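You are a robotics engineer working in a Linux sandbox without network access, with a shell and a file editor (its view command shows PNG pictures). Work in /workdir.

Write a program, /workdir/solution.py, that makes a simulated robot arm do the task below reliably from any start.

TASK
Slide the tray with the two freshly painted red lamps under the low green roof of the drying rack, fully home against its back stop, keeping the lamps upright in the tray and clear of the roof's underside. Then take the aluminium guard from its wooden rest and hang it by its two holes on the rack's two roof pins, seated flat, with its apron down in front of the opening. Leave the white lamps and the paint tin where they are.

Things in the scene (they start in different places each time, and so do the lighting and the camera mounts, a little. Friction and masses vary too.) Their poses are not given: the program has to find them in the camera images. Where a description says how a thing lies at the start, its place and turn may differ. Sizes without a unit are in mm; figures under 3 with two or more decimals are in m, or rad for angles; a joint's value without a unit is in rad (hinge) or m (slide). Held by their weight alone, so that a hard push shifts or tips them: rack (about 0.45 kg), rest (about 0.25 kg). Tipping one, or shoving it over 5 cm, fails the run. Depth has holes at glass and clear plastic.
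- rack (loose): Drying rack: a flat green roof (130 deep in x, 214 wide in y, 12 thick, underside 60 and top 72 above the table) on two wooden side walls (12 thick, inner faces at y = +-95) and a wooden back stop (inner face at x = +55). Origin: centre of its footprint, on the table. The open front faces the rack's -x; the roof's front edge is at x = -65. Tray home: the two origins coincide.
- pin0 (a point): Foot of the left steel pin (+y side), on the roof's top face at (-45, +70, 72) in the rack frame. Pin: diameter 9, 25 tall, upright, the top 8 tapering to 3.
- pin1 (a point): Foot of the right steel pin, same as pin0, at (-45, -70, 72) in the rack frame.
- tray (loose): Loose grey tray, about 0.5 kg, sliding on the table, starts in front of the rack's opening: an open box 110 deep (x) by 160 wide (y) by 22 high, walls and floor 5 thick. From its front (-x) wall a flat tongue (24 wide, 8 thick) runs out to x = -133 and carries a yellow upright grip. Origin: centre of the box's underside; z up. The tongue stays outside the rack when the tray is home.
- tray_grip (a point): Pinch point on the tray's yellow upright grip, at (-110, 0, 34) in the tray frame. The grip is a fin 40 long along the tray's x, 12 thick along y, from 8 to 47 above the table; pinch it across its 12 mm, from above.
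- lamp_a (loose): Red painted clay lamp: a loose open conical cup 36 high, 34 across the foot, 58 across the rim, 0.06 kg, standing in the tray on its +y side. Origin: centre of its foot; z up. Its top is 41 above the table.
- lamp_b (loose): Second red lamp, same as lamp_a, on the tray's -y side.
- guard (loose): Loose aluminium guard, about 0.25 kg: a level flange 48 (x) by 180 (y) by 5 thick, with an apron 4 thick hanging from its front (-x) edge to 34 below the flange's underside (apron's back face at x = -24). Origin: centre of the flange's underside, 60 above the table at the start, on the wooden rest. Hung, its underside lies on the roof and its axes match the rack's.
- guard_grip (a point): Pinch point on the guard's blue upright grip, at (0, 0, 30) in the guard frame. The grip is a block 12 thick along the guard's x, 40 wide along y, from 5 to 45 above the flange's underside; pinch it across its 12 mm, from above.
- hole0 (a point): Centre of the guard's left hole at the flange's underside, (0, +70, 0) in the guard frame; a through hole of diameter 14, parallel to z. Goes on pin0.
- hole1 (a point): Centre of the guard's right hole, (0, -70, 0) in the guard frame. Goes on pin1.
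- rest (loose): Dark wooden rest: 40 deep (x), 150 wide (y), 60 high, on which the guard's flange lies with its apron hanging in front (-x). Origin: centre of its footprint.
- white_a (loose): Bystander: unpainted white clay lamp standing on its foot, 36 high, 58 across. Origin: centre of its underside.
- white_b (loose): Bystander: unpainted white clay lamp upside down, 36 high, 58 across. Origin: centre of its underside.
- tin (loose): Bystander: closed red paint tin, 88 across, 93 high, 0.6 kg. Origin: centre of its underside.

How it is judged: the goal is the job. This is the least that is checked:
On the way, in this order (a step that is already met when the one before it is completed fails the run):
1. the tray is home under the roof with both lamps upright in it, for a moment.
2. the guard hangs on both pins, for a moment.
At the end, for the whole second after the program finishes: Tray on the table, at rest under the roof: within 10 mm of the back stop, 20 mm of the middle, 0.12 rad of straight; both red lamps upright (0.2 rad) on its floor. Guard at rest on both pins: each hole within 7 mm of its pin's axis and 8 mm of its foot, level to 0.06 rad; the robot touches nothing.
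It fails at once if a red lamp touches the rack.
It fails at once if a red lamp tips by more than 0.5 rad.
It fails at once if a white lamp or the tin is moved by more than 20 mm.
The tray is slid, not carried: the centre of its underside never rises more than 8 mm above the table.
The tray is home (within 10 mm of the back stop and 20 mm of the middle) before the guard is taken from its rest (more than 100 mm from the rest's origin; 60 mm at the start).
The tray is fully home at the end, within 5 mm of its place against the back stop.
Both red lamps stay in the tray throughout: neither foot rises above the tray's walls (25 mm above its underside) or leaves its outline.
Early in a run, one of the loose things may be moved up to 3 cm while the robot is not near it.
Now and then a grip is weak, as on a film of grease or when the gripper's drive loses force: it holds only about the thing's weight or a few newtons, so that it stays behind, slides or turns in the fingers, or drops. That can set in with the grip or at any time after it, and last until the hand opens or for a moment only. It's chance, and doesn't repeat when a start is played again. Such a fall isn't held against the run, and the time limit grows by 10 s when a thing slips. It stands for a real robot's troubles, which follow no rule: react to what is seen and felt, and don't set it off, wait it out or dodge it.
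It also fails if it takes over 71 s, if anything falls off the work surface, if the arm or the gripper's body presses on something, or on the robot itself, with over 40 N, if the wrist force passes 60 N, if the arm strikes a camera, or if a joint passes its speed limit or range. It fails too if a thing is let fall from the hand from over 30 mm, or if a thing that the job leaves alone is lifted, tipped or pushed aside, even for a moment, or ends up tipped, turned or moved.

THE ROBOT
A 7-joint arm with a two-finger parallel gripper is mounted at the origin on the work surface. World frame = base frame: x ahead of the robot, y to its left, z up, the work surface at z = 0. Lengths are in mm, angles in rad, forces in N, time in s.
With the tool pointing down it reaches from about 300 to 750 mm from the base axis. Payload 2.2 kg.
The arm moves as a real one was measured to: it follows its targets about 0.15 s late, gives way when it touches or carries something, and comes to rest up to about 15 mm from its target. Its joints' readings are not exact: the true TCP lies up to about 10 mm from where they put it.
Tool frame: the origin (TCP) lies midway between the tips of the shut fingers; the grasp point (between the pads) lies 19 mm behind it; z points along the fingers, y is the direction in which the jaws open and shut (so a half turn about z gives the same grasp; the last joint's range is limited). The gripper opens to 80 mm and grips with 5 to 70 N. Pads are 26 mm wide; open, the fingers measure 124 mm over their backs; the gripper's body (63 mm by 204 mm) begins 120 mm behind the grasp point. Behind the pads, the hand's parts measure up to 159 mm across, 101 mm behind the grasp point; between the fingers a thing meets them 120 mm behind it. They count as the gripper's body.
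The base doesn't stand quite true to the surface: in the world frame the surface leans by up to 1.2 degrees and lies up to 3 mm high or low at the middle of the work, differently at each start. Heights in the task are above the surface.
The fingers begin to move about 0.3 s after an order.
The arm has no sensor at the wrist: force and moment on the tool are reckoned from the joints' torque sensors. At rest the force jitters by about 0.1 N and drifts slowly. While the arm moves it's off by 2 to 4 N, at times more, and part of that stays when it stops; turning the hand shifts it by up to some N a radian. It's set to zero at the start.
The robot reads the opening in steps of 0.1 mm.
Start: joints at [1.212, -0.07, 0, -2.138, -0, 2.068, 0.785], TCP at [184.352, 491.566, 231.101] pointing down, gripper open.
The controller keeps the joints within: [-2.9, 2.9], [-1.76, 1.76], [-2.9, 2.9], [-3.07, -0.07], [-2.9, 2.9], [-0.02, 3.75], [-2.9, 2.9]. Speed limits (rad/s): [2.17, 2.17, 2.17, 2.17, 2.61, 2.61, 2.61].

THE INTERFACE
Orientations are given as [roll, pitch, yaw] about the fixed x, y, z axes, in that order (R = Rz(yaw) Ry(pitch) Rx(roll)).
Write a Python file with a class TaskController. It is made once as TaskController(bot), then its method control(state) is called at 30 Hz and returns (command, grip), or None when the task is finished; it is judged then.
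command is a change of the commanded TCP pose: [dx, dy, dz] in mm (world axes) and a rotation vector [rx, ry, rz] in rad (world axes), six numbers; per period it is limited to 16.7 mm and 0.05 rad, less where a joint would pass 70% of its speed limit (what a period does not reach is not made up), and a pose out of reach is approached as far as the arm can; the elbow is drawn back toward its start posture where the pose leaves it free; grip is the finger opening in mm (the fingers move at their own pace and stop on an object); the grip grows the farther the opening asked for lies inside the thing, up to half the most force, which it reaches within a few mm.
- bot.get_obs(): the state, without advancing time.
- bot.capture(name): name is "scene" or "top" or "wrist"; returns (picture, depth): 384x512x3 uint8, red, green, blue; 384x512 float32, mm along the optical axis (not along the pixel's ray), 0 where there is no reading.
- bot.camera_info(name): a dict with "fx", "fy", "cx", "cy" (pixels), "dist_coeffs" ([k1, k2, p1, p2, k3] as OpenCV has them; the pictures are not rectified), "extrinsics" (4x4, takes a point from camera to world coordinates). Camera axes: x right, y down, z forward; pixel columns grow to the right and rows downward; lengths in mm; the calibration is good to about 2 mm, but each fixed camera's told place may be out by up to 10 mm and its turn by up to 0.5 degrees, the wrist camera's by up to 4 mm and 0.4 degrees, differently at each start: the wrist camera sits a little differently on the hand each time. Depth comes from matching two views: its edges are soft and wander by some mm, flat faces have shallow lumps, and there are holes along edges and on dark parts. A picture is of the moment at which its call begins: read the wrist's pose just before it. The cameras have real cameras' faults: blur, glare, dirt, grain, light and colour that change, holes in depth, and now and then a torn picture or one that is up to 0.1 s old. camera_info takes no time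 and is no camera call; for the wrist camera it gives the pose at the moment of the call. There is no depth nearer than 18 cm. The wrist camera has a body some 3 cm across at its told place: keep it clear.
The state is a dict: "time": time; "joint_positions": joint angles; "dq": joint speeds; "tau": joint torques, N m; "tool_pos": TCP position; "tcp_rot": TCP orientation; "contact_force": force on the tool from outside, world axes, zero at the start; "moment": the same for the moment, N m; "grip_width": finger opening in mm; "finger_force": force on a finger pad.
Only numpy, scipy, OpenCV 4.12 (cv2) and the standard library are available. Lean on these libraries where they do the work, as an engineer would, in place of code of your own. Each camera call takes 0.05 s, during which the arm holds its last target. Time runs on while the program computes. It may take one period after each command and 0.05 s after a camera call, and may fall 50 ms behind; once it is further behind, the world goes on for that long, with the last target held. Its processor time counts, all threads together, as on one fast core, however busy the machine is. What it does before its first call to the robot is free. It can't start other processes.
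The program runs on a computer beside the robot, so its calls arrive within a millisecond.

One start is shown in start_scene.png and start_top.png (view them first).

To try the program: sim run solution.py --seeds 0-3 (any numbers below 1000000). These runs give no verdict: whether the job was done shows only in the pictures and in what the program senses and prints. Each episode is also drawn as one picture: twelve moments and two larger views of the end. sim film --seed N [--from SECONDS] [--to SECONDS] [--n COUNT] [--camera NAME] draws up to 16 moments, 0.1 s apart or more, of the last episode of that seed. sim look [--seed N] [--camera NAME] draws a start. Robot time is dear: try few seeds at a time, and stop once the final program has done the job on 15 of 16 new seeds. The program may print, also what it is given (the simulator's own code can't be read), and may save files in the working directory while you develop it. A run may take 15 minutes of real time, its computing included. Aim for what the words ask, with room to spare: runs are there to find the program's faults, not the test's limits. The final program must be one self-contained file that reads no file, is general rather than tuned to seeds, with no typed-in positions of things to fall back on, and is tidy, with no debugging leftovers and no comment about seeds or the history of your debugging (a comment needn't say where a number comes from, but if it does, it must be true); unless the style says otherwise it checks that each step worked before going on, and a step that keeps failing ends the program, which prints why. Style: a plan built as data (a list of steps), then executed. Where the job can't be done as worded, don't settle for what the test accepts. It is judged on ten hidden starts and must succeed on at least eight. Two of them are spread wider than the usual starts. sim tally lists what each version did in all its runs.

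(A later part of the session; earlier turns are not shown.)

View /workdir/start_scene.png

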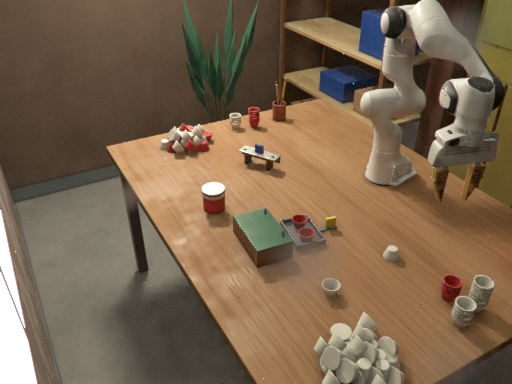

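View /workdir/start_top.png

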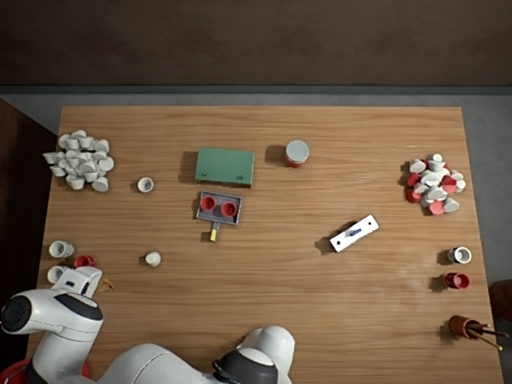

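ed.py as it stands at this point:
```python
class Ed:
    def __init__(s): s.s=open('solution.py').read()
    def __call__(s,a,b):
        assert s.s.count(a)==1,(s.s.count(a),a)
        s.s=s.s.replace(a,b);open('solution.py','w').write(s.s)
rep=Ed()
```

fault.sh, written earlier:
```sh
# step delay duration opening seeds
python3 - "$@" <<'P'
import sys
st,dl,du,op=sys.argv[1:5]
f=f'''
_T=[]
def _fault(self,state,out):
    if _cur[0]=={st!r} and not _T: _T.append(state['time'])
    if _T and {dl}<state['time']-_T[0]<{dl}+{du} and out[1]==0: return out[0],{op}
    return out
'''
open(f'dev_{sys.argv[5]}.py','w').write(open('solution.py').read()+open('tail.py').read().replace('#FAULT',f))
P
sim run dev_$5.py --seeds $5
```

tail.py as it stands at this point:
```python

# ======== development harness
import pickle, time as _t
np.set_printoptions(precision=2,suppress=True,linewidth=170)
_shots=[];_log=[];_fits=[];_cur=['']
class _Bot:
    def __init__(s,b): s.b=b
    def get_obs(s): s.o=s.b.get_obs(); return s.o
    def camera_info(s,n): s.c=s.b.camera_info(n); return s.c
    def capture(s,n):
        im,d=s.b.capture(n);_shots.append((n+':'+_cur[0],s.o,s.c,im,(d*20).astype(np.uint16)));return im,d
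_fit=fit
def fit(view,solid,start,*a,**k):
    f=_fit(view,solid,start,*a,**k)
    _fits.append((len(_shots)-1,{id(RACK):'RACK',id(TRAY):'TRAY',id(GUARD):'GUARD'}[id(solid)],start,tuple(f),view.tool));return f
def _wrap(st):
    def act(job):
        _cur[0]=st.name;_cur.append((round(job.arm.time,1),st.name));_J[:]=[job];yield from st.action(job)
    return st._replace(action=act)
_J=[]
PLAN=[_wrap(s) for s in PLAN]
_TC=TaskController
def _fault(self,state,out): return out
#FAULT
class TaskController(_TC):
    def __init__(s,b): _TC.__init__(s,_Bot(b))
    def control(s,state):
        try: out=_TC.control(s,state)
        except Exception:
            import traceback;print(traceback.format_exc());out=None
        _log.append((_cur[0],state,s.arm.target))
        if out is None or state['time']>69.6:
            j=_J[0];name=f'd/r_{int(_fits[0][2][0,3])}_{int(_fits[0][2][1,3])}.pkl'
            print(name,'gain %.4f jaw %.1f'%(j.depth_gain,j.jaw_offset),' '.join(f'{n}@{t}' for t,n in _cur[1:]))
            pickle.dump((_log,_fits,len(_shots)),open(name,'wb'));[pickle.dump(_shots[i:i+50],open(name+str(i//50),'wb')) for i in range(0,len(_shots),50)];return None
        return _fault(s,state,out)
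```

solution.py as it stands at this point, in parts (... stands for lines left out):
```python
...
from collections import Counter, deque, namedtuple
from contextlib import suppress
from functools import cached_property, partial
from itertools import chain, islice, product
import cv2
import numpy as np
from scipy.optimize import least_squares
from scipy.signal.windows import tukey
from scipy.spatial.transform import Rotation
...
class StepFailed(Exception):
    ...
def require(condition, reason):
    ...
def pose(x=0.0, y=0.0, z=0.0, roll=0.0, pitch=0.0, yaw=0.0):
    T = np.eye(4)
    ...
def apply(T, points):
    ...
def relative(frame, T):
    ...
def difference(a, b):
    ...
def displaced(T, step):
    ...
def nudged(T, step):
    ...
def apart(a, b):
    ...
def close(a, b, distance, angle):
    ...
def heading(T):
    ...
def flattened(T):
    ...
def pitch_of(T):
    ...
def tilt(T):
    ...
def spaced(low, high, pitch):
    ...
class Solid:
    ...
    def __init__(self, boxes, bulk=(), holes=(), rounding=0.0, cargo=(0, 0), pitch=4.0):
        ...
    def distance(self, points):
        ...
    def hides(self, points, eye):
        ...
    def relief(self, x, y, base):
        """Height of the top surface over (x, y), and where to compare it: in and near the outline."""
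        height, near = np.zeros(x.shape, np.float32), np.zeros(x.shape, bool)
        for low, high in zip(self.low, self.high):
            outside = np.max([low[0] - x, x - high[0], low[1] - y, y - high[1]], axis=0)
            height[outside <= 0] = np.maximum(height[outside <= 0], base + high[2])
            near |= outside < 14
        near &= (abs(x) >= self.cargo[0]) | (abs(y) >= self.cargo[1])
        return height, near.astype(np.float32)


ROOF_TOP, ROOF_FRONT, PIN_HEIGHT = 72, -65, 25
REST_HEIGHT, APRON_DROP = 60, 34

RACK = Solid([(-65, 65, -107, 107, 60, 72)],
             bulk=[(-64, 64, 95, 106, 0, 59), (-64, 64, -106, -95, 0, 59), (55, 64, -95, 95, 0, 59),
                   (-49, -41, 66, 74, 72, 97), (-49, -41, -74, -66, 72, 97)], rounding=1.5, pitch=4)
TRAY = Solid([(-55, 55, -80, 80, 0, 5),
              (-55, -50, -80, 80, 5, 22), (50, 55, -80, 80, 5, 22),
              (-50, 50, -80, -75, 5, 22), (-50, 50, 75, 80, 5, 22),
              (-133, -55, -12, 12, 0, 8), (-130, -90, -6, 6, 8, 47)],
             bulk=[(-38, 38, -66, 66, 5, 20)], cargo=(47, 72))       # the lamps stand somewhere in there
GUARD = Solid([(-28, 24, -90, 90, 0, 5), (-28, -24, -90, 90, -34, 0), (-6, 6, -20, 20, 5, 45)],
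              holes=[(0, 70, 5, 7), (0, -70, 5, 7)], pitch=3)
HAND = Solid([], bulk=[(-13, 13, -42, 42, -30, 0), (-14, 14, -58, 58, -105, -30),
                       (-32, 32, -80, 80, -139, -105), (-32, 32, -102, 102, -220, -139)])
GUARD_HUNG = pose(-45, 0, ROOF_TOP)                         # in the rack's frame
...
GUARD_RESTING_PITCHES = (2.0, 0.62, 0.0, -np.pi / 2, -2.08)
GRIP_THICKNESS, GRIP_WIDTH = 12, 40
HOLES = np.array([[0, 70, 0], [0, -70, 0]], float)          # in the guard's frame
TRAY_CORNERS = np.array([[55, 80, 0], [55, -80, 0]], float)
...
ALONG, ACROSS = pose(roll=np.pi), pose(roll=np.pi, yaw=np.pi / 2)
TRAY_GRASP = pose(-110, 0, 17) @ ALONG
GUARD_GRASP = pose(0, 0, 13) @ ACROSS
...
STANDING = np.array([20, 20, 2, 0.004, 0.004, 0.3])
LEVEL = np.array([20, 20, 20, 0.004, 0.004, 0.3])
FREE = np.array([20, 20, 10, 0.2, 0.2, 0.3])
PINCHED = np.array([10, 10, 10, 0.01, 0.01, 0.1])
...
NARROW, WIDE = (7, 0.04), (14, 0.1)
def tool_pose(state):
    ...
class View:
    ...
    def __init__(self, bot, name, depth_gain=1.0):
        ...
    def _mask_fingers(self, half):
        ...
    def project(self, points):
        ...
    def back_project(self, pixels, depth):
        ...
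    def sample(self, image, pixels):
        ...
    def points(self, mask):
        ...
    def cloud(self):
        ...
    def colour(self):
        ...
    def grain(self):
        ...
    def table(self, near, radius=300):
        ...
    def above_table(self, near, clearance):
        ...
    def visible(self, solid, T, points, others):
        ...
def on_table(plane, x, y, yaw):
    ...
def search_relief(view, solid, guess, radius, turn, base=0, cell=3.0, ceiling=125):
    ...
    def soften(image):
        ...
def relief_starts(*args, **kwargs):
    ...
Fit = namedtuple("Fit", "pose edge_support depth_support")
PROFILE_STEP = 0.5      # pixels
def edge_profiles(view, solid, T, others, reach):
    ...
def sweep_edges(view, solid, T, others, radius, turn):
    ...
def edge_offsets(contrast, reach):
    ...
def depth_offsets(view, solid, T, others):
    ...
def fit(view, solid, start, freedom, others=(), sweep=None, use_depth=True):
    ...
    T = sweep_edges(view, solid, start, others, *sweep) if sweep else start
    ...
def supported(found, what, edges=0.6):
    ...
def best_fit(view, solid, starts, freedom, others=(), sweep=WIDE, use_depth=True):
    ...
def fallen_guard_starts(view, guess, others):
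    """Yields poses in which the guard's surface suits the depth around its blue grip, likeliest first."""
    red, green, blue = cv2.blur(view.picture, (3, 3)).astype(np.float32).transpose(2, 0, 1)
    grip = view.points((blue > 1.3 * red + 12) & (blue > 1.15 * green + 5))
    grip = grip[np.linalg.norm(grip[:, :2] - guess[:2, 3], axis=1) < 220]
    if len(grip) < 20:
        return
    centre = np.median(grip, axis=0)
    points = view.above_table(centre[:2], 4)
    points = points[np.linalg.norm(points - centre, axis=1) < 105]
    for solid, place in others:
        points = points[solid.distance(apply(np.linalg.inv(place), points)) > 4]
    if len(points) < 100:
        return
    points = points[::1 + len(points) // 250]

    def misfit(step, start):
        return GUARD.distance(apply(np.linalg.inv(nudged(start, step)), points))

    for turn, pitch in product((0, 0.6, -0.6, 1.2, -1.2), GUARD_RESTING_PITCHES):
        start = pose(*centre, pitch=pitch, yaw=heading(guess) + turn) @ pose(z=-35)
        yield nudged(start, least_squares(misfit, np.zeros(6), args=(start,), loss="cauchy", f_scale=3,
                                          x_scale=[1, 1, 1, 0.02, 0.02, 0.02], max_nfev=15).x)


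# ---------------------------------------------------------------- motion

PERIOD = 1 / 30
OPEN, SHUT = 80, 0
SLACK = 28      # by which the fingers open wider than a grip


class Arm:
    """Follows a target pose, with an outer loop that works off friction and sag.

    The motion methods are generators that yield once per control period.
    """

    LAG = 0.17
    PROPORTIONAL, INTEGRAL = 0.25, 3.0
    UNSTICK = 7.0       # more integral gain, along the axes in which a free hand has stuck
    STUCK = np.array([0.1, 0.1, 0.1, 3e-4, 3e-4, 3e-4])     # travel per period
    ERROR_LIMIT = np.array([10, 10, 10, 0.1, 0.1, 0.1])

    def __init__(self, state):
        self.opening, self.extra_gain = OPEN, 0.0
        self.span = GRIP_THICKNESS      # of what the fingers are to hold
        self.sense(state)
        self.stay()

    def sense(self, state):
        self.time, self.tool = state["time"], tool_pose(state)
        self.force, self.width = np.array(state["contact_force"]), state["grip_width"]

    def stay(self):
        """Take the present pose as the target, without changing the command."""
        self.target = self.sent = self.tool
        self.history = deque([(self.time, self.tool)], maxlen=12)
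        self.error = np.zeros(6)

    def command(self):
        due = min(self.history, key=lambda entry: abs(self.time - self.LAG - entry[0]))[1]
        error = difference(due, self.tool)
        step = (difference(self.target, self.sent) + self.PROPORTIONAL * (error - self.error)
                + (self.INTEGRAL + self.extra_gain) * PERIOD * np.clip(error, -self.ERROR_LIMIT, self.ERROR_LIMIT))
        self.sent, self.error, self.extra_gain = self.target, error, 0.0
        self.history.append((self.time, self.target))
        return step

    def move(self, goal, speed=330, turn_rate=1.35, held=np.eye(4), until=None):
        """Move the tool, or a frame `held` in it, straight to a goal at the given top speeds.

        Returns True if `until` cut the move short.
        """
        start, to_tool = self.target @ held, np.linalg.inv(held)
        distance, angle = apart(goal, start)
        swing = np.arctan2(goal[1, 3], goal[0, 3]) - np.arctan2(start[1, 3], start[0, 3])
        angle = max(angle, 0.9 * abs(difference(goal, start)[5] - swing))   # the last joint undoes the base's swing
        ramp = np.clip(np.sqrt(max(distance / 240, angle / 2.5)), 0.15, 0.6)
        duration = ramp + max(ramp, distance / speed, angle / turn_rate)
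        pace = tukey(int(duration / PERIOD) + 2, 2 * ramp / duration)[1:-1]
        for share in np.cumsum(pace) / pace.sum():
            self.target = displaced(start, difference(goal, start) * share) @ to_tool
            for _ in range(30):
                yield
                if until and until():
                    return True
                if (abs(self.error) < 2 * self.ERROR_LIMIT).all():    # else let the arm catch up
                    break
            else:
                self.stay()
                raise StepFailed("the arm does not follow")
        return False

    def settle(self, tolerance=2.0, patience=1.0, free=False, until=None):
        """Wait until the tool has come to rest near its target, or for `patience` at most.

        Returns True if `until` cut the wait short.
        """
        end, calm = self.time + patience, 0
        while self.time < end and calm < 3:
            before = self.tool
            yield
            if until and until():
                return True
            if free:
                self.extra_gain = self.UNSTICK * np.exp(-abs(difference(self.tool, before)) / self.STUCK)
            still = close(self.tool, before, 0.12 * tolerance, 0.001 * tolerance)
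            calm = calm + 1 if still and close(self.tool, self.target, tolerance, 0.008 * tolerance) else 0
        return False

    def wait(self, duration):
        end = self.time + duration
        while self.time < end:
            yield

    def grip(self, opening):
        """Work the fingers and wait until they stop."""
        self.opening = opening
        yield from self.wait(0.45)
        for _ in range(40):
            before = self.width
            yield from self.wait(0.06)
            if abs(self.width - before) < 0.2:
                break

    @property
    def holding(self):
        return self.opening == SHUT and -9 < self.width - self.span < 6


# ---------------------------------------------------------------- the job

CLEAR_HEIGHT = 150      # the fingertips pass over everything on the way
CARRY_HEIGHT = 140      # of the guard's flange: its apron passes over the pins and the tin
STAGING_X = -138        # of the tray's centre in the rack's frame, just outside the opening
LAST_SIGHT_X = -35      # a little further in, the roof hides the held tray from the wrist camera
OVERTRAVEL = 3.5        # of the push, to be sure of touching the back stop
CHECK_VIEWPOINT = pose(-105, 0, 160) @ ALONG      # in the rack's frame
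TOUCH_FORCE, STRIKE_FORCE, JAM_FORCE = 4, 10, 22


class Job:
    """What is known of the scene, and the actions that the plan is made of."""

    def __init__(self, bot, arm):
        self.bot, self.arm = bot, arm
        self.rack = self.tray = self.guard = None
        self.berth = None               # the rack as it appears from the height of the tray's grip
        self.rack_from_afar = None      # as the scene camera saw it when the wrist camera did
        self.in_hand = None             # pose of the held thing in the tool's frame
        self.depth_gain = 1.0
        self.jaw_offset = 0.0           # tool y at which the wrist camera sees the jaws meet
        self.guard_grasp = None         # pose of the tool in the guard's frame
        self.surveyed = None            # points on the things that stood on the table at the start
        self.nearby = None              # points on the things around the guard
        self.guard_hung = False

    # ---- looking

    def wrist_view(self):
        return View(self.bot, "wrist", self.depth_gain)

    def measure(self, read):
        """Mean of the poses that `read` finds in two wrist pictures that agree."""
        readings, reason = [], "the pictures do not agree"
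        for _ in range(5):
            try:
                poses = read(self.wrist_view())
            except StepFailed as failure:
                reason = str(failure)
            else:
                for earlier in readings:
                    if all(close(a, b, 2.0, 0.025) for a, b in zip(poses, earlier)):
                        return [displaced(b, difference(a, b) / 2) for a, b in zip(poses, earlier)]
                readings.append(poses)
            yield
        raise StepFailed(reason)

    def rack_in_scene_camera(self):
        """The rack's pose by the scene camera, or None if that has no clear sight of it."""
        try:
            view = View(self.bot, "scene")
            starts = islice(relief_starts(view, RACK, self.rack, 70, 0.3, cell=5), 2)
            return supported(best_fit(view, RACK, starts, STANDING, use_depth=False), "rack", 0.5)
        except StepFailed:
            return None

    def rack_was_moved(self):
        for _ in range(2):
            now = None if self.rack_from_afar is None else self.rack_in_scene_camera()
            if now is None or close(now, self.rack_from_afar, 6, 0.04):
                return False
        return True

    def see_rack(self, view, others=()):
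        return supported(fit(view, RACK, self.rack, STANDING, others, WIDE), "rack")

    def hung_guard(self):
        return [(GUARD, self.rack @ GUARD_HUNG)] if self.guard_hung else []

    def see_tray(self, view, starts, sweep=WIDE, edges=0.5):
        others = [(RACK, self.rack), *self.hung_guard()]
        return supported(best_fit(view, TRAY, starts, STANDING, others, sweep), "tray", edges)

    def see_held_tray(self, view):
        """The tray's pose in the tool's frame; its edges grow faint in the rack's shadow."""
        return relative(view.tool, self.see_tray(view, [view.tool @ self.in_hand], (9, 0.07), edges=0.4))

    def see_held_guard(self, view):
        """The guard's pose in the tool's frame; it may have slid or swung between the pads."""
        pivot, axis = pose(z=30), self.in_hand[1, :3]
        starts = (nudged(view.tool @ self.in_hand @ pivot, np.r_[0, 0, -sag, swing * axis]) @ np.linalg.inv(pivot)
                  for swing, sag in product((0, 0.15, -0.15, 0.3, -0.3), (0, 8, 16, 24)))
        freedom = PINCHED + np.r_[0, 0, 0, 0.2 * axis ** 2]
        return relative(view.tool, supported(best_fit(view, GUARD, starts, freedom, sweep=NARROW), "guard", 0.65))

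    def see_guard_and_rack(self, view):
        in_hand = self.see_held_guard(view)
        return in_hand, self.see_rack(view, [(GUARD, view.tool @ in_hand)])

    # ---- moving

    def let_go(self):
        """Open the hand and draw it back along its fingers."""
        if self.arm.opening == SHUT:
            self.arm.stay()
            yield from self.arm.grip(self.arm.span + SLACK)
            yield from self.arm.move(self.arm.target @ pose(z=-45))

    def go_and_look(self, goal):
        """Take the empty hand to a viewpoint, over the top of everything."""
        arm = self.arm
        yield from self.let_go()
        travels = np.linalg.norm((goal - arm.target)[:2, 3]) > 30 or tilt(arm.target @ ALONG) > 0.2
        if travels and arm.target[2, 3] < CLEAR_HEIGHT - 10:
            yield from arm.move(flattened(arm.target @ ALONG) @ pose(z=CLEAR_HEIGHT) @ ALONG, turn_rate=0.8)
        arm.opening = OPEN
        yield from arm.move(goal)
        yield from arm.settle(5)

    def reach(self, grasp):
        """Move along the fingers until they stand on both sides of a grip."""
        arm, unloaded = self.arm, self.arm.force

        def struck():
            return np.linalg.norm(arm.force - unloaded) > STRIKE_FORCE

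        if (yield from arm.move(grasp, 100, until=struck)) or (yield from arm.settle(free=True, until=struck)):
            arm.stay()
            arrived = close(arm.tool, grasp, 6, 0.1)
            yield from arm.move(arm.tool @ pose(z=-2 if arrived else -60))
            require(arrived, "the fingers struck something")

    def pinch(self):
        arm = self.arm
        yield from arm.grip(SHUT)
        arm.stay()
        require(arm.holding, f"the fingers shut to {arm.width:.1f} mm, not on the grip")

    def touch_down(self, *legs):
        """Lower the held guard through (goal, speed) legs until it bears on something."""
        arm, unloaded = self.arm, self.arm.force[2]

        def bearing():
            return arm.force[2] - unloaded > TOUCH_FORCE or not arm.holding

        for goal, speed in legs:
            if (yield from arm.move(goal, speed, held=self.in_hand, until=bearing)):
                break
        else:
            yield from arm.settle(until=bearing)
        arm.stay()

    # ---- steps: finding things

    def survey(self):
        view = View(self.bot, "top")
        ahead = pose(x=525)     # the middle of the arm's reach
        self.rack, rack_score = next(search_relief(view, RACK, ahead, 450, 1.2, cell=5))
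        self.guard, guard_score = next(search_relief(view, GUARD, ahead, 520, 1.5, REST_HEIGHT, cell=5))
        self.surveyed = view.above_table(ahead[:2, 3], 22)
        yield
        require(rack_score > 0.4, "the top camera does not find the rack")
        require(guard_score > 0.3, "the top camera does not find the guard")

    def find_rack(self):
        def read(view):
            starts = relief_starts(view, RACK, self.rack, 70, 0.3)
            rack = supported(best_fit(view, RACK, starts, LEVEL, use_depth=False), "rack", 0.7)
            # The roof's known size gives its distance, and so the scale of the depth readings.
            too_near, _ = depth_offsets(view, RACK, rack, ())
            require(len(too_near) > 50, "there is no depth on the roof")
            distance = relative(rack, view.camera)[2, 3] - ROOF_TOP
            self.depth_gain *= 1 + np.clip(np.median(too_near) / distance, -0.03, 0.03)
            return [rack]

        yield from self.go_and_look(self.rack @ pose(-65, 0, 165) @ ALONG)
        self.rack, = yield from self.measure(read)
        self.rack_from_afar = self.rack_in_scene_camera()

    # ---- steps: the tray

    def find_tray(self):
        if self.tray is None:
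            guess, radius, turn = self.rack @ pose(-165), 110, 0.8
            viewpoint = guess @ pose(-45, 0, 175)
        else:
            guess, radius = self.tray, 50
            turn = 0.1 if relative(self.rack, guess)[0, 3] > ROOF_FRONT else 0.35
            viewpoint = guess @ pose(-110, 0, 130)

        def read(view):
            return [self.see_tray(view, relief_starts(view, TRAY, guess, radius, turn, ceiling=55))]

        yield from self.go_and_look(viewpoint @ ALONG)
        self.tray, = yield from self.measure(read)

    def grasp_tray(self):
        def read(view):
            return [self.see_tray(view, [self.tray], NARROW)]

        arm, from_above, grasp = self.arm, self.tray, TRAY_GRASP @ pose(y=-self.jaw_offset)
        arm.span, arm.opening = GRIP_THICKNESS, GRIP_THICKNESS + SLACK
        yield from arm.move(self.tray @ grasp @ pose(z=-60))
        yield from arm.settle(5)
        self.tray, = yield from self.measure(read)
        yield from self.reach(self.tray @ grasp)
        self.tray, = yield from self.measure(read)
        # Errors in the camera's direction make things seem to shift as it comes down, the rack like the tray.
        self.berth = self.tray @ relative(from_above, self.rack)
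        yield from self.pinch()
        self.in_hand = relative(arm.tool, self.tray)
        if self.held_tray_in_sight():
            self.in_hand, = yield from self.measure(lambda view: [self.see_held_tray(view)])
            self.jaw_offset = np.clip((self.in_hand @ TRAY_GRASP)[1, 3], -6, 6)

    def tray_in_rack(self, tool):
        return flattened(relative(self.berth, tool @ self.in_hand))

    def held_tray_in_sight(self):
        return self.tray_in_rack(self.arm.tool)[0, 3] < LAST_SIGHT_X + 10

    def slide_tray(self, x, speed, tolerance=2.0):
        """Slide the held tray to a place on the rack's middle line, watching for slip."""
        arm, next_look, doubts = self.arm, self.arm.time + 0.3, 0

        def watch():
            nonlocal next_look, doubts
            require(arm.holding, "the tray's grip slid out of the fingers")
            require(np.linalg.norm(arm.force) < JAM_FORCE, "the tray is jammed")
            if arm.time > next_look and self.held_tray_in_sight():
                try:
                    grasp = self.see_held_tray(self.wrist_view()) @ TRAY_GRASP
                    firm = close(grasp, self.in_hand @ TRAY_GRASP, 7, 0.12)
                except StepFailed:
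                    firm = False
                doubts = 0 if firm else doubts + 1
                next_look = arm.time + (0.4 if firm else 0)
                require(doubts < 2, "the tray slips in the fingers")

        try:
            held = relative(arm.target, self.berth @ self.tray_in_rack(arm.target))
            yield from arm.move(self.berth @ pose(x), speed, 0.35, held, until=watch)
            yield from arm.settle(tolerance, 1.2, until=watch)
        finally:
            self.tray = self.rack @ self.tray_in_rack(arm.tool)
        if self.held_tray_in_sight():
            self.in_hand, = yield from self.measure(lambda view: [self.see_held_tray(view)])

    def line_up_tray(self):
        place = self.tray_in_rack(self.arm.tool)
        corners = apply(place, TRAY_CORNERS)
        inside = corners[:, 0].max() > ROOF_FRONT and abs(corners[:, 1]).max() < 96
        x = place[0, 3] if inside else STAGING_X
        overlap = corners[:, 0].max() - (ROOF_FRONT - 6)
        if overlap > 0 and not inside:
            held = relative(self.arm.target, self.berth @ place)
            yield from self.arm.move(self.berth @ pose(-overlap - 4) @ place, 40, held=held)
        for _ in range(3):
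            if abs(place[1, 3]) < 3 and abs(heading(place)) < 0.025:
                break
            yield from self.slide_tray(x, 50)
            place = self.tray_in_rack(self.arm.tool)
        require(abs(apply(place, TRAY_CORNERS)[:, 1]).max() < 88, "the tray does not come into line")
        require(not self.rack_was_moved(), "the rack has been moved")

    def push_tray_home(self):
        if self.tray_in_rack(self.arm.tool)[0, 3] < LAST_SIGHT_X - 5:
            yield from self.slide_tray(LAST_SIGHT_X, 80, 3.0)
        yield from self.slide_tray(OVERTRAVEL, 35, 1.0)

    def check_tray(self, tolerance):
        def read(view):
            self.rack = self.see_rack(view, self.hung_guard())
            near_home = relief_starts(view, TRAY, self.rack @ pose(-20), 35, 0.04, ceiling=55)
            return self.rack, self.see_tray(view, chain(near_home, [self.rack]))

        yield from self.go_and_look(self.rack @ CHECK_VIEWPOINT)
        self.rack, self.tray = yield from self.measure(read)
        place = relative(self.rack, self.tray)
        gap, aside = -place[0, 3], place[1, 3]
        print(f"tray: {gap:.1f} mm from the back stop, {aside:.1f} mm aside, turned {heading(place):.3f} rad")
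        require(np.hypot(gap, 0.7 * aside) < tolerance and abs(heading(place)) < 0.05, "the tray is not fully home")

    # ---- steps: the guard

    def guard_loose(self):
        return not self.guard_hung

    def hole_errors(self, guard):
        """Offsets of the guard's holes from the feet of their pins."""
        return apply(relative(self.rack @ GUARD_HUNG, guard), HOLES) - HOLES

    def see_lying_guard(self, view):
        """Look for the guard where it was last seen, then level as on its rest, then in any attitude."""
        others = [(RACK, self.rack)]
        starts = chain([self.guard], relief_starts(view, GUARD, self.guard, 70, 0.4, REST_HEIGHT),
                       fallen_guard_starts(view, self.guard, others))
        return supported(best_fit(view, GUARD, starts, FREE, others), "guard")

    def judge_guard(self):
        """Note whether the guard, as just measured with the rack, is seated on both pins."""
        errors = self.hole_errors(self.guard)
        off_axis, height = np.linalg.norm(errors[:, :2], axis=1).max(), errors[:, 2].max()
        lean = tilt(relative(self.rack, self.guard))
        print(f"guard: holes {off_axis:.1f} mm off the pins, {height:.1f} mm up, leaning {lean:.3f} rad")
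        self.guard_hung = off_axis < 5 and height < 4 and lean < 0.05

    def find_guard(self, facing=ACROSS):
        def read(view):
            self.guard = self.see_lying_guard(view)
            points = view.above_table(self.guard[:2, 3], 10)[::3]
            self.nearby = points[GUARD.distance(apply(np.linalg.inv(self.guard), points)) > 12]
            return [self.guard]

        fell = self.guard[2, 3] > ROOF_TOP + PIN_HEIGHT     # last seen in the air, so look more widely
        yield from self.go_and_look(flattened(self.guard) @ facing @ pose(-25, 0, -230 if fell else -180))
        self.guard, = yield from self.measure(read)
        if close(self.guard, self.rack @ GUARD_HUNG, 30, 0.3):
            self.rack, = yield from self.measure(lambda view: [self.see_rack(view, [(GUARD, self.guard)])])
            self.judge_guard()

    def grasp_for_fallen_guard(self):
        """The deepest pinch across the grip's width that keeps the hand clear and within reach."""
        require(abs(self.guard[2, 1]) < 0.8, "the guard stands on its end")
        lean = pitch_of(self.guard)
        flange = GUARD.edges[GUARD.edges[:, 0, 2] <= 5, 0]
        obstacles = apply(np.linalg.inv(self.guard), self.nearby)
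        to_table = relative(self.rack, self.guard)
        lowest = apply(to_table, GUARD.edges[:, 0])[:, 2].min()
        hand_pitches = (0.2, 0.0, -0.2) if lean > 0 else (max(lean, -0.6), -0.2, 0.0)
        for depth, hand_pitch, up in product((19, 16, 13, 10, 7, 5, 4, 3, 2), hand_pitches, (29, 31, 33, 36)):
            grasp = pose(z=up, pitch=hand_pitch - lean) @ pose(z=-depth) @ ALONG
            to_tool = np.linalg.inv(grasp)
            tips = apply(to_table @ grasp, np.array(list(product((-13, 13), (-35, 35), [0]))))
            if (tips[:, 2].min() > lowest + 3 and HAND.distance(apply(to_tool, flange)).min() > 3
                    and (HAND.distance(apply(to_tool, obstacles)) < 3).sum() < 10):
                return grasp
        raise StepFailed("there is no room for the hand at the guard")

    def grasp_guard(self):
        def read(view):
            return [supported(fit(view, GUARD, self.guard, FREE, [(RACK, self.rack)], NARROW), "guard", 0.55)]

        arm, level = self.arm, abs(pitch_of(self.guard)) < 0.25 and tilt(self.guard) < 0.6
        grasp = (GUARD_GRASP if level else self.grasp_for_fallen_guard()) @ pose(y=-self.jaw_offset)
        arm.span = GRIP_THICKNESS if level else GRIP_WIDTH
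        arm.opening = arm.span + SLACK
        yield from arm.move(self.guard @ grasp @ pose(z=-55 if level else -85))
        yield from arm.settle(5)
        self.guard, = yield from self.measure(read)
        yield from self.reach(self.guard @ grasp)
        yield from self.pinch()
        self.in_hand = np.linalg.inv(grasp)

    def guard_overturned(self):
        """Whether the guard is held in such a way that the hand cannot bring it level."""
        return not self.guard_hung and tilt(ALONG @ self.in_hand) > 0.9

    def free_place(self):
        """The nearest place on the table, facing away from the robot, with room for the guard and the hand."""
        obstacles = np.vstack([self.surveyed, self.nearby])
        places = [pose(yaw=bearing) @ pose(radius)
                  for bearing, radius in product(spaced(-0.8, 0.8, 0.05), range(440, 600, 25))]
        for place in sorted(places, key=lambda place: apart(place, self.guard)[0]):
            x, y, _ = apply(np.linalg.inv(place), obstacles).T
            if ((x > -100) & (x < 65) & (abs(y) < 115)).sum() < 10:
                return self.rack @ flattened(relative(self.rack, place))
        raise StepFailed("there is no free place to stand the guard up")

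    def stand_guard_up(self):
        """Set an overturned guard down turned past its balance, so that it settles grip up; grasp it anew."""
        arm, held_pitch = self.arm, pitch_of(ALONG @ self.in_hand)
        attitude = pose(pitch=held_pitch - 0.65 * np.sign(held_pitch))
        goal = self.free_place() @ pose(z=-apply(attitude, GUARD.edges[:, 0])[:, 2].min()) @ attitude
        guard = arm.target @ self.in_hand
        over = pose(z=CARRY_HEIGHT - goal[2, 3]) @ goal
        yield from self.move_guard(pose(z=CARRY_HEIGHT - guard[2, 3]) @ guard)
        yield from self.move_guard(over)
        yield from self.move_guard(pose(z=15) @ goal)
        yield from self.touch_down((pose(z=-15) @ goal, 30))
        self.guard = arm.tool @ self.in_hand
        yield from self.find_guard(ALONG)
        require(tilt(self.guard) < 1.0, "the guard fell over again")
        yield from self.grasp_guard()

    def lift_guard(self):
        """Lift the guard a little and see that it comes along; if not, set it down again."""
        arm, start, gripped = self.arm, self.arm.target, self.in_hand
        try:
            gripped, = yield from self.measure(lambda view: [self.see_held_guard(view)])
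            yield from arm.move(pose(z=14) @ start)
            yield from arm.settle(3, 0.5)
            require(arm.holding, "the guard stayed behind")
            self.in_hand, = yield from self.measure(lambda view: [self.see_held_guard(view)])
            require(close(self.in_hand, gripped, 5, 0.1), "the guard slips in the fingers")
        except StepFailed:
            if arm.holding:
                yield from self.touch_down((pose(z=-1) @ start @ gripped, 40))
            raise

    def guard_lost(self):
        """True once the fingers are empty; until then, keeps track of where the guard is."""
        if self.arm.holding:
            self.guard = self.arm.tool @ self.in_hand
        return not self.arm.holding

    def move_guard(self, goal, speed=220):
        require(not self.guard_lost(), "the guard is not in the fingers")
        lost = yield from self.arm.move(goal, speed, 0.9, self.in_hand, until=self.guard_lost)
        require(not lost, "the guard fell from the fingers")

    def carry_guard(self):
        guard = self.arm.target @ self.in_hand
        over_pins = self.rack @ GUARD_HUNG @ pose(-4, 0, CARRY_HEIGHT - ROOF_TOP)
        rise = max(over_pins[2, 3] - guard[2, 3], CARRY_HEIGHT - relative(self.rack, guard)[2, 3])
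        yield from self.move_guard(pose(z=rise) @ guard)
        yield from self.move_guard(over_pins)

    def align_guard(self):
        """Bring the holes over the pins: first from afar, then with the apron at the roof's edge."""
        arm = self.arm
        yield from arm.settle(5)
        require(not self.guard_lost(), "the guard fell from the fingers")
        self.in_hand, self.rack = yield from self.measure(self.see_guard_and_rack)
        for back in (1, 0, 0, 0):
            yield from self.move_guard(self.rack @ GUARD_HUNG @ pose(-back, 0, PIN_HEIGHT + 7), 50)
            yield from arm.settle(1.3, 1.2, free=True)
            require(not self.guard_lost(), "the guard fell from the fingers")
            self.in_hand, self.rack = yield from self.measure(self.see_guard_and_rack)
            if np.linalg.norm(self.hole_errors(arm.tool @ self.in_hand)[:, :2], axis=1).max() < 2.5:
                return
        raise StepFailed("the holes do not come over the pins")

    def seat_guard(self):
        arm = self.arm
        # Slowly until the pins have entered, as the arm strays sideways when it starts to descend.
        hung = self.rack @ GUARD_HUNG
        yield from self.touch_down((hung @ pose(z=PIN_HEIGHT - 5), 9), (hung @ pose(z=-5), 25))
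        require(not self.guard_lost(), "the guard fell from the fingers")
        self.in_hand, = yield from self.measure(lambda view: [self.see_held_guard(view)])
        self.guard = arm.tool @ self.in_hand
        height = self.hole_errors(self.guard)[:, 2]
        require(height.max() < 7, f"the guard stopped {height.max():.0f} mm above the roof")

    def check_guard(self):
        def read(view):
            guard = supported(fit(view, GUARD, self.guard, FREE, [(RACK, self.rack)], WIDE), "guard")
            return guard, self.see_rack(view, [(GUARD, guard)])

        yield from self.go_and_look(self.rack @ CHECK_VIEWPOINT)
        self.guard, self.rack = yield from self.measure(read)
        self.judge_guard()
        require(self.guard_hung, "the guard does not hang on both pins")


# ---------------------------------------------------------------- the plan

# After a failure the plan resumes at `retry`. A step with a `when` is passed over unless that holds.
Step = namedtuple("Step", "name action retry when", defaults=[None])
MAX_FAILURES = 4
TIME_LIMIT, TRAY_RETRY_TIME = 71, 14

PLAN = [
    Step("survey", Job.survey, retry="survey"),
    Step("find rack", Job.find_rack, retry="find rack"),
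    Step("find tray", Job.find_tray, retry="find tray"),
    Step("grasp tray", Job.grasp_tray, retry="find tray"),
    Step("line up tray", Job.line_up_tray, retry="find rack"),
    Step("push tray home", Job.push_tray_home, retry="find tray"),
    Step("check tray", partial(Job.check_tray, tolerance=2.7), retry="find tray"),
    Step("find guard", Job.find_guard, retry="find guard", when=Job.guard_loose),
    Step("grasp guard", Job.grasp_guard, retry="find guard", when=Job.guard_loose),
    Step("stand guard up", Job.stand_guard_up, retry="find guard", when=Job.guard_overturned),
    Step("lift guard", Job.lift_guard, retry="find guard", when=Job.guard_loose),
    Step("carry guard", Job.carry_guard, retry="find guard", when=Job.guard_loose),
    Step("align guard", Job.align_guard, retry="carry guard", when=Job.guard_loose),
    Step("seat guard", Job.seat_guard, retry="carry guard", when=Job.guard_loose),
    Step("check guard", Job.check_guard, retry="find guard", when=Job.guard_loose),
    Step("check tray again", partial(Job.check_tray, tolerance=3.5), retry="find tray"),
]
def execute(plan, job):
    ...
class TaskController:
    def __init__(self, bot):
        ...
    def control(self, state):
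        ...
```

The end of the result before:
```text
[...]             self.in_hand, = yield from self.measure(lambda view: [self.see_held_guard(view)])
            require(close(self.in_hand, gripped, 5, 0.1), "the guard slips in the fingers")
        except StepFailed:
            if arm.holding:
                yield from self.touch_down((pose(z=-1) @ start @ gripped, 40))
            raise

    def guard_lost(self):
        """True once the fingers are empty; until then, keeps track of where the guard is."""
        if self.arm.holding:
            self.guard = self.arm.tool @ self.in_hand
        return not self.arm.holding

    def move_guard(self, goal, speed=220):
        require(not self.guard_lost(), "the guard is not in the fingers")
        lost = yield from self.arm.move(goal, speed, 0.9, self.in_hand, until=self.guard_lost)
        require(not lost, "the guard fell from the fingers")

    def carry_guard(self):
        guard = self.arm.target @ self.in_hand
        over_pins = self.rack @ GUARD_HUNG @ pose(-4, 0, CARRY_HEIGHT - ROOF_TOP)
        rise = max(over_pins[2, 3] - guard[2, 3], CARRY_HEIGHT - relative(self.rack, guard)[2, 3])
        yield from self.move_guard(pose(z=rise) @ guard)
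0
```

```bash
cd /workdir; python3 - <<'E'
from ed import rep
rep("REST_HEIGHT, APRON_DROP = 60, 34","REST_HEIGHT = 60")
rep("        self.guard_grasp = None         # pose of the tool in the guard's frame\n","")
rep("> 30 or tilt(arm.target @ ALONG) > 0.2","> 30 or apart(goal, arm.target)[1] > 0.2")
rep("""        fell = self.guard[2, 3] > ROOF_TOP + PIN_HEIGHT     # last seen in the air, so look more widely
""","""        aloft = self.guard[2, 3] > CARRY_HEIGHT - 25        # if it fell from there, look more widely
        require(not (aloft and self.arm.holding), "the hand cannot let go of the guard at this height")
""")
rep("-230 if fell else","-230 if aloft else")
rep("rack_score > 0.4","rack_score > 0.3")
rep("guard_score > 0.3","guard_score > 0.2")
rep("rounding=1.5, pitch=4)","rounding=1.5)")
E
sed -n '545,700p' solution.py | sed -n '20,160p'; tail -95 solution.py
rm d/r_*; bash fault.sh "carry guard" 2.0 0.3 13 40;  bash fault.sh "align guard" 0.1 0.3 13 41
python3 - <<'E'
f='''
def _fault(self,state,out):
    j=_J[0]
    if _cur[0]=='grasp tray' and not hasattr(j,'_x'):
        j._x=1;j.rack=j.rack@pose(10,22);j.rack_from_afar=j.rack_from_afar@pose(10,22)
    return out
'''
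open('dev_42.py','w').write(open('solution.py').read()+open('tail.py').read().replace('#FAULT',f))
E
sim run dev_42.py --seeds 42
```

```text
            before = self.tool
            yield
            if until and until():
                return True
            if free:
                self.extra_gain = self.UNSTICK * np.exp(-abs(difference(self.tool, before)) / self.STUCK)
            still = close(self.tool, before, 0.12 * tolerance, 0.001 * tolerance)
            calm = calm + 1 if still and close(self.tool, self.target, tolerance, 0.008 * tolerance) else 0
        return False

    def wait(self, duration):
        end = self.time + duration
        while self.time < end:
            yield

    def grip(self, opening):
        """Work the fingers and wait until they stop."""
        self.opening = opening
        yield from self.wait(0.45)
        for _ in range(40):
            before = self.width
            yield from self.wait(0.06)
            if abs(self.width - before) < 0.2:
                break

    @property
    def holding(self):
        return self.opening == SHUT and -9 < self.width - self.span < 6


# ---------------------------------------------------------------- the job

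CLEAR_HEIGHT = 150      # the fingertips pass over everything on the way
CARRY_HEIGHT = 140      # of the guard's flange: its apron passes over the pins and the tin
STAGING_X = -138        # of the tray's centre in the rack's frame, just outside the opening
LAST_SIGHT_X = -35      # a little further in, the roof hides the held tray from the wrist camera
OVERTRAVEL = 3.5        # of the push, to be sure of touching the back stop
CHECK_VIEWPOINT = pose(-105, 0, 160) @ ALONG      # in the rack's frame
TOUCH_FORCE, STRIKE_FORCE, JAM_FORCE = 4, 10, 22


class Job:
    """What is known of the scene, and the actions that the plan is made of."""

    def __init__(self, bot, arm):
        self.bot, self.arm = bot, arm
        self.rack = self.tray = self.guard = None
        self.berth = None               # the rack as it appears from the height of the tray's grip
        self.rack_from_afar = None      # as the scene camera saw it when the wrist camera did
        self.in_hand = None             # pose of the held thing in the tool's frame
        self.depth_gain = 1.0
        self.jaw_offset = 0.0           # tool y at which the wrist camera sees the jaws meet
        self.surveyed = None            # points on the things that stood on the table at the start
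        self.nearby = None              # points on the things around the guard
        self.guard_hung = False

    # ---- looking

    def wrist_view(self):
        return View(self.bot, "wrist", self.depth_gain)

    def measure(self, read):
        """Mean of the poses that `read` finds in two wrist pictures that agree."""
        readings, reason = [], "the pictures do not agree"
        for _ in range(5):
            try:
                poses = read(self.wrist_view())
            except StepFailed as failure:
                reason = str(failure)
            else:
                for earlier in readings:
                    if all(close(a, b, 2.0, 0.025) for a, b in zip(poses, earlier)):
                        return [displaced(b, difference(a, b) / 2) for a, b in zip(poses, earlier)]
                readings.append(poses)
            yield
        raise StepFailed(reason)

    def rack_in_scene_camera(self):
        """The rack's pose by the scene camera, or None if that has no clear sight of it."""
        try:
            view = View(self.bot, "scene")
            starts = islice(relief_starts(view, RACK, self.rack, 70, 0.3, cell=5), 2)
            return supported(best_fit(view, RACK, starts, STANDING, use_depth=False), "rack", 0.5)
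        except StepFailed:
            return None

    def rack_was_moved(self):
        for _ in range(2):
            now = None if self.rack_from_afar is None else self.rack_in_scene_camera()
            if now is None or close(now, self.rack_from_afar, 6, 0.04):
                return False
        return True

    def see_rack(self, view, others=()):
        return supported(fit(view, RACK, self.rack, STANDING, others, WIDE), "rack")

    def hung_guard(self):
        return [(GUARD, self.rack @ GUARD_HUNG)] if self.guard_hung else []

    def see_tray(self, view, starts, sweep=WIDE, edges=0.5):
        others = [(RACK, self.rack), *self.hung_guard()]
        return supported(best_fit(view, TRAY, starts, STANDING, others, sweep), "tray", edges)

    def see_held_tray(self, view):
        """The tray's pose in the tool's frame; its edges grow faint in the rack's shadow."""
        return relative(view.tool, self.see_tray(view, [view.tool @ self.in_hand], (9, 0.07), edges=0.4))

    def see_held_guard(self, view):
        """The guard's pose in the tool's frame; it may have slid or swung between the pads."""
        pivot, axis = pose(z=30), self.in_hand[1, :3]
        starts = (nudged(view.tool @ self.in_hand @ pivot, np.r_[0, 0, -sag, swing * axis]) @ np.linalg.inv(pivot)
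                  for swing, sag in product((0, 0.15, -0.15, 0.3, -0.3), (0, 8, 16, 24)))
        freedom = PINCHED + np.r_[0, 0, 0, 0.2 * axis ** 2]
        return relative(view.tool, supported(best_fit(view, GUARD, starts, freedom, sweep=NARROW), "guard", 0.65))

    def see_guard_and_rack(self, view):
        in_hand = self.see_held_guard(view)
        return in_hand, self.see_rack(view, [(GUARD, view.tool @ in_hand)])

    # ---- moving

    def let_go(self):
        """Open the hand and draw it back along its fingers."""
        if self.arm.opening == SHUT:
            self.arm.stay()
            yield from self.arm.grip(self.arm.span + SLACK)
            yield from self.arm.move(self.arm.target @ pose(z=-45))

    def go_and_look(self, goal):
        """Take the empty hand to a viewpoint, over the top of everything."""
        arm = self.arm
        yield from self.let_go()
        travels = np.linalg.norm((goal - arm.target)[:2, 3]) > 30 or apart(goal, arm.target)[1] > 0.2
        if travels and arm.target[2, 3] < CLEAR_HEIGHT - 10:
            yield from arm.move(flattened(arm.target @ ALONG) @ pose(z=CLEAR_HEIGHT) @ ALONG, turn_rate=0.8)
        arm.opening = OPEN
        yield from arm.move(goal)
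        for back in (1, 0, 0, 0):
            yield from self.move_guard(self.rack @ GUARD_HUNG @ pose(-back, 0, PIN_HEIGHT + 7), 50)
            yield from arm.settle(1.3, 1.2, free=True)
            require(not self.guard_lost(), "the guard fell from the fingers")
            self.in_hand, self.rack = yield from self.measure(self.see_guard_and_rack)
            if np.linalg.norm(self.hole_errors(arm.tool @ self.in_hand)[:, :2], axis=1).max() < 2.5:
                return
        raise StepFailed("the holes do not come over the pins")

    def seat_guard(self):
        arm = self.arm
        # Slowly until the pins have entered, as the arm strays sideways when it starts to descend.
        hung = self.rack @ GUARD_HUNG
        yield from self.touch_down((hung @ pose(z=PIN_HEIGHT - 5), 9), (hung @ pose(z=-5), 25))
        require(not self.guard_lost(), "the guard fell from the fingers")
        self.in_hand, = yield from self.measure(lambda view: [self.see_held_guard(view)])
        self.guard = arm.tool @ self.in_hand
        height = self.hole_errors(self.guard)[:, 2]
        require(height.max() < 7, f"the guard stopped {height.max():.0f} mm above the roof")

    def check_guard(self):
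        def read(view):
            guard = supported(fit(view, GUARD, self.guard, FREE, [(RACK, self.rack)], WIDE), "guard")
            return guard, self.see_rack(view, [(GUARD, guard)])

        yield from self.go_and_look(self.rack @ CHECK_VIEWPOINT)
        self.guard, self.rack = yield from self.measure(read)
        self.judge_guard()
        require(self.guard_hung, "the guard does not hang on both pins")


# ---------------------------------------------------------------- the plan

# After a failure the plan resumes at `retry`. A step with a `when` is passed over unless that holds.
Step = namedtuple("Step", "name action retry when", defaults=[None])
MAX_FAILURES = 4
TIME_LIMIT, TRAY_RETRY_TIME = 71, 14

PLAN = [
    Step("survey", Job.survey, retry="survey"),
    Step("find rack", Job.find_rack, retry="find rack"),
    Step("find tray", Job.find_tray, retry="find tray"),
    Step("grasp tray", Job.grasp_tray, retry="find tray"),
    Step("line up tray", Job.line_up_tray, retry="find rack"),
    Step("push tray home", Job.push_tray_home, retry="find tray"),
    Step("check tray", partial(Job.check_tray, tolerance=2.7), retry="find tray"),
    Step("find guard", Job.find_guard, retry="find guard", when=Job.guard_loose),
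    Step("grasp guard", Job.grasp_guard, retry="find guard", when=Job.guard_loose),
    Step("stand guard up", Job.stand_guard_up, retry="find guard", when=Job.guard_overturned),
    Step("lift guard", Job.lift_guard, retry="find guard", when=Job.guard_loose),
    Step("carry guard", Job.carry_guard, retry="find guard", when=Job.guard_loose),
    Step("align guard", Job.align_guard, retry="carry guard", when=Job.guard_loose),
    Step("seat guard", Job.seat_guard, retry="carry guard", when=Job.guard_loose),
    Step("check guard", Job.check_guard, retry="find guard", when=Job.guard_loose),
    Step("check tray again", partial(Job.check_tray, tolerance=3.5), retry="find tray"),
]


def execute(plan, job):
    """Run the steps in order, going back after a failure; give up on a step that keeps failing."""
    names, failures, index = [step.name for step in plan], Counter(), 0
    while index < len(plan):
        step = plan[index]
        index += 1
        if step.when and not step.when(job):
            continue
        try:
            yield from step.action(job)
        except StepFailed as failure:
            failures[step.name] += 1
            print(f"{job.arm.time:.1f} s: '{step.name}' failed: {failure}")
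            if failures[step.name] == MAX_FAILURES:
                print(f"giving up: '{step.name}' failed {MAX_FAILURES} times")
                return
            if job.guard_hung and job.arm.time > TIME_LIMIT - TRAY_RETRY_TIME:
                print("giving up: there is no time to push the tray again")
                return
            index = names.index(step.retry)
    print(f"{job.arm.time:.1f} s: the tray is home and the guard hangs on its pins")


class TaskController:
    def __init__(self, bot):
        self.bot = bot
        self.arm = Arm(bot.get_obs())
        self.steps = execute(PLAN, Job(bot, self.arm))

    def control(self, state):
        self.arm.sense(state)
        try:
            next(self.steps)
        except StopIteration:
            return None
        self.arm.sense(self.bot.get_obs())      # time has passed if the step took pictures
        return self.arm.command(), self.arm.opening
seed 40: ran (70.98 s, 2.27 s of it while the program computed)
  peaks (forces smoothed over 0.04 s; joint_speed as a share of its limit): {'wrist_N': 6.26, 'joint_speed': 0.73}
  printed:
    tray: 0.3 mm from the back stop, -0.7 mm aside, turned 0.004 rad
    31.0 s: 'carry guard' failed: the guard fell from the fingers
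    d/r_653_80.pkl gain 1.0014 jaw -1.5 survey@0.0 find rack@0.2 find tray@3.3 grasp tray@5.5 line up tray@10.0 push tray home@12.4 check tray@16.7 find guard@19.8 grasp guard@23.1 lift guard@27.0 carry guard@28.2 find guard@31.0 grasp guard@34.6 stand guard up@40.5 lift guard@55.8 carry guard@57.0 align guard@60.1 seat guard@63.0 check guard@65.9
seed 40 drawn, picture: /workdir/pics/film_41_40.png
1 run
seed 41: ran (38.58 s, 0.45 s of it while the program computed)
  peaks (forces smoothed over 0.04 s; joint_speed as a share of its limit): {'wrist_N': 5.53, 'joint_speed': 0.59}
  printed:
    tray: 0.5 mm from the back stop, -0.3 mm aside, turned 0.003 rad
    31.7 s: 'align guard' failed: the guard fell from the fingers
    31.7 s: 'carry guard' failed: the guard is not in the fingers
    guard: holes 3.0 mm off the pins, 0.4 mm up, leaning 0.008 rad
    tray: 0.4 mm from the back stop, 0.2 mm aside, turned 0.000 rad
    37.2 s: the tray is home and the guard hangs on its pins
    d/r_675_215.pkl gain 1.0045 jaw 1.5 survey@0.0 find rack@0.2 find tray@3.5 grasp tray@5.6 line up tray@10.2 push tray home@11.3 check tray@15.6 find guard@18.7 grasp guard@21.5 lift guard@25.5 carry guard@26.7 align guard@30.7 carry guard@31.7 find guard@31.7 check tray again@34.8
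seed 41 drawn, picture: /workdir/pics/film_42_41.png
1 run
seed 42: ran (56.59 s, 0.44 s of it while the program computed)
  peaks (forces smoothed over 0.04 s; joint_speed as a share of its limit): {'wrist_N': 6.67, 'joint_speed': 0.64}
  printed:
    12.2 s: 'line up tray' failed: the rack has been moved
    tray: 0.7 mm from the back stop, -0.7 mm aside, turned 0.003 rad
    guard: holes 0.9 mm off the pins, 0.5 mm up, leaning 0.002 rad
    tray: 1.0 mm from the back stop, -0.9 mm aside, turned -0.000 rad
    55.2 s: the tray is home and the guard hangs on its pins
    d/r_713_12.pkl gain 1.0039 jaw -0.2 survey@0.0 find rack@0.2 find tray@3.9 grasp tray@6.1 line up tray@10.6 find rack@12.2 find tray@17.3 grasp tray@19.4 line up tray@23.8 push tray home@25.2 check tray@29.5 find guard@32.5 grasp guard@35.3 lift guard@39.3 carry guard@40.4 align guard@44.3 seat guard@47.2 check guard@50.0 check tray again@54.6
seed 42 drawn, picture: /workdir/pics/film_43_42.png
1 run
```

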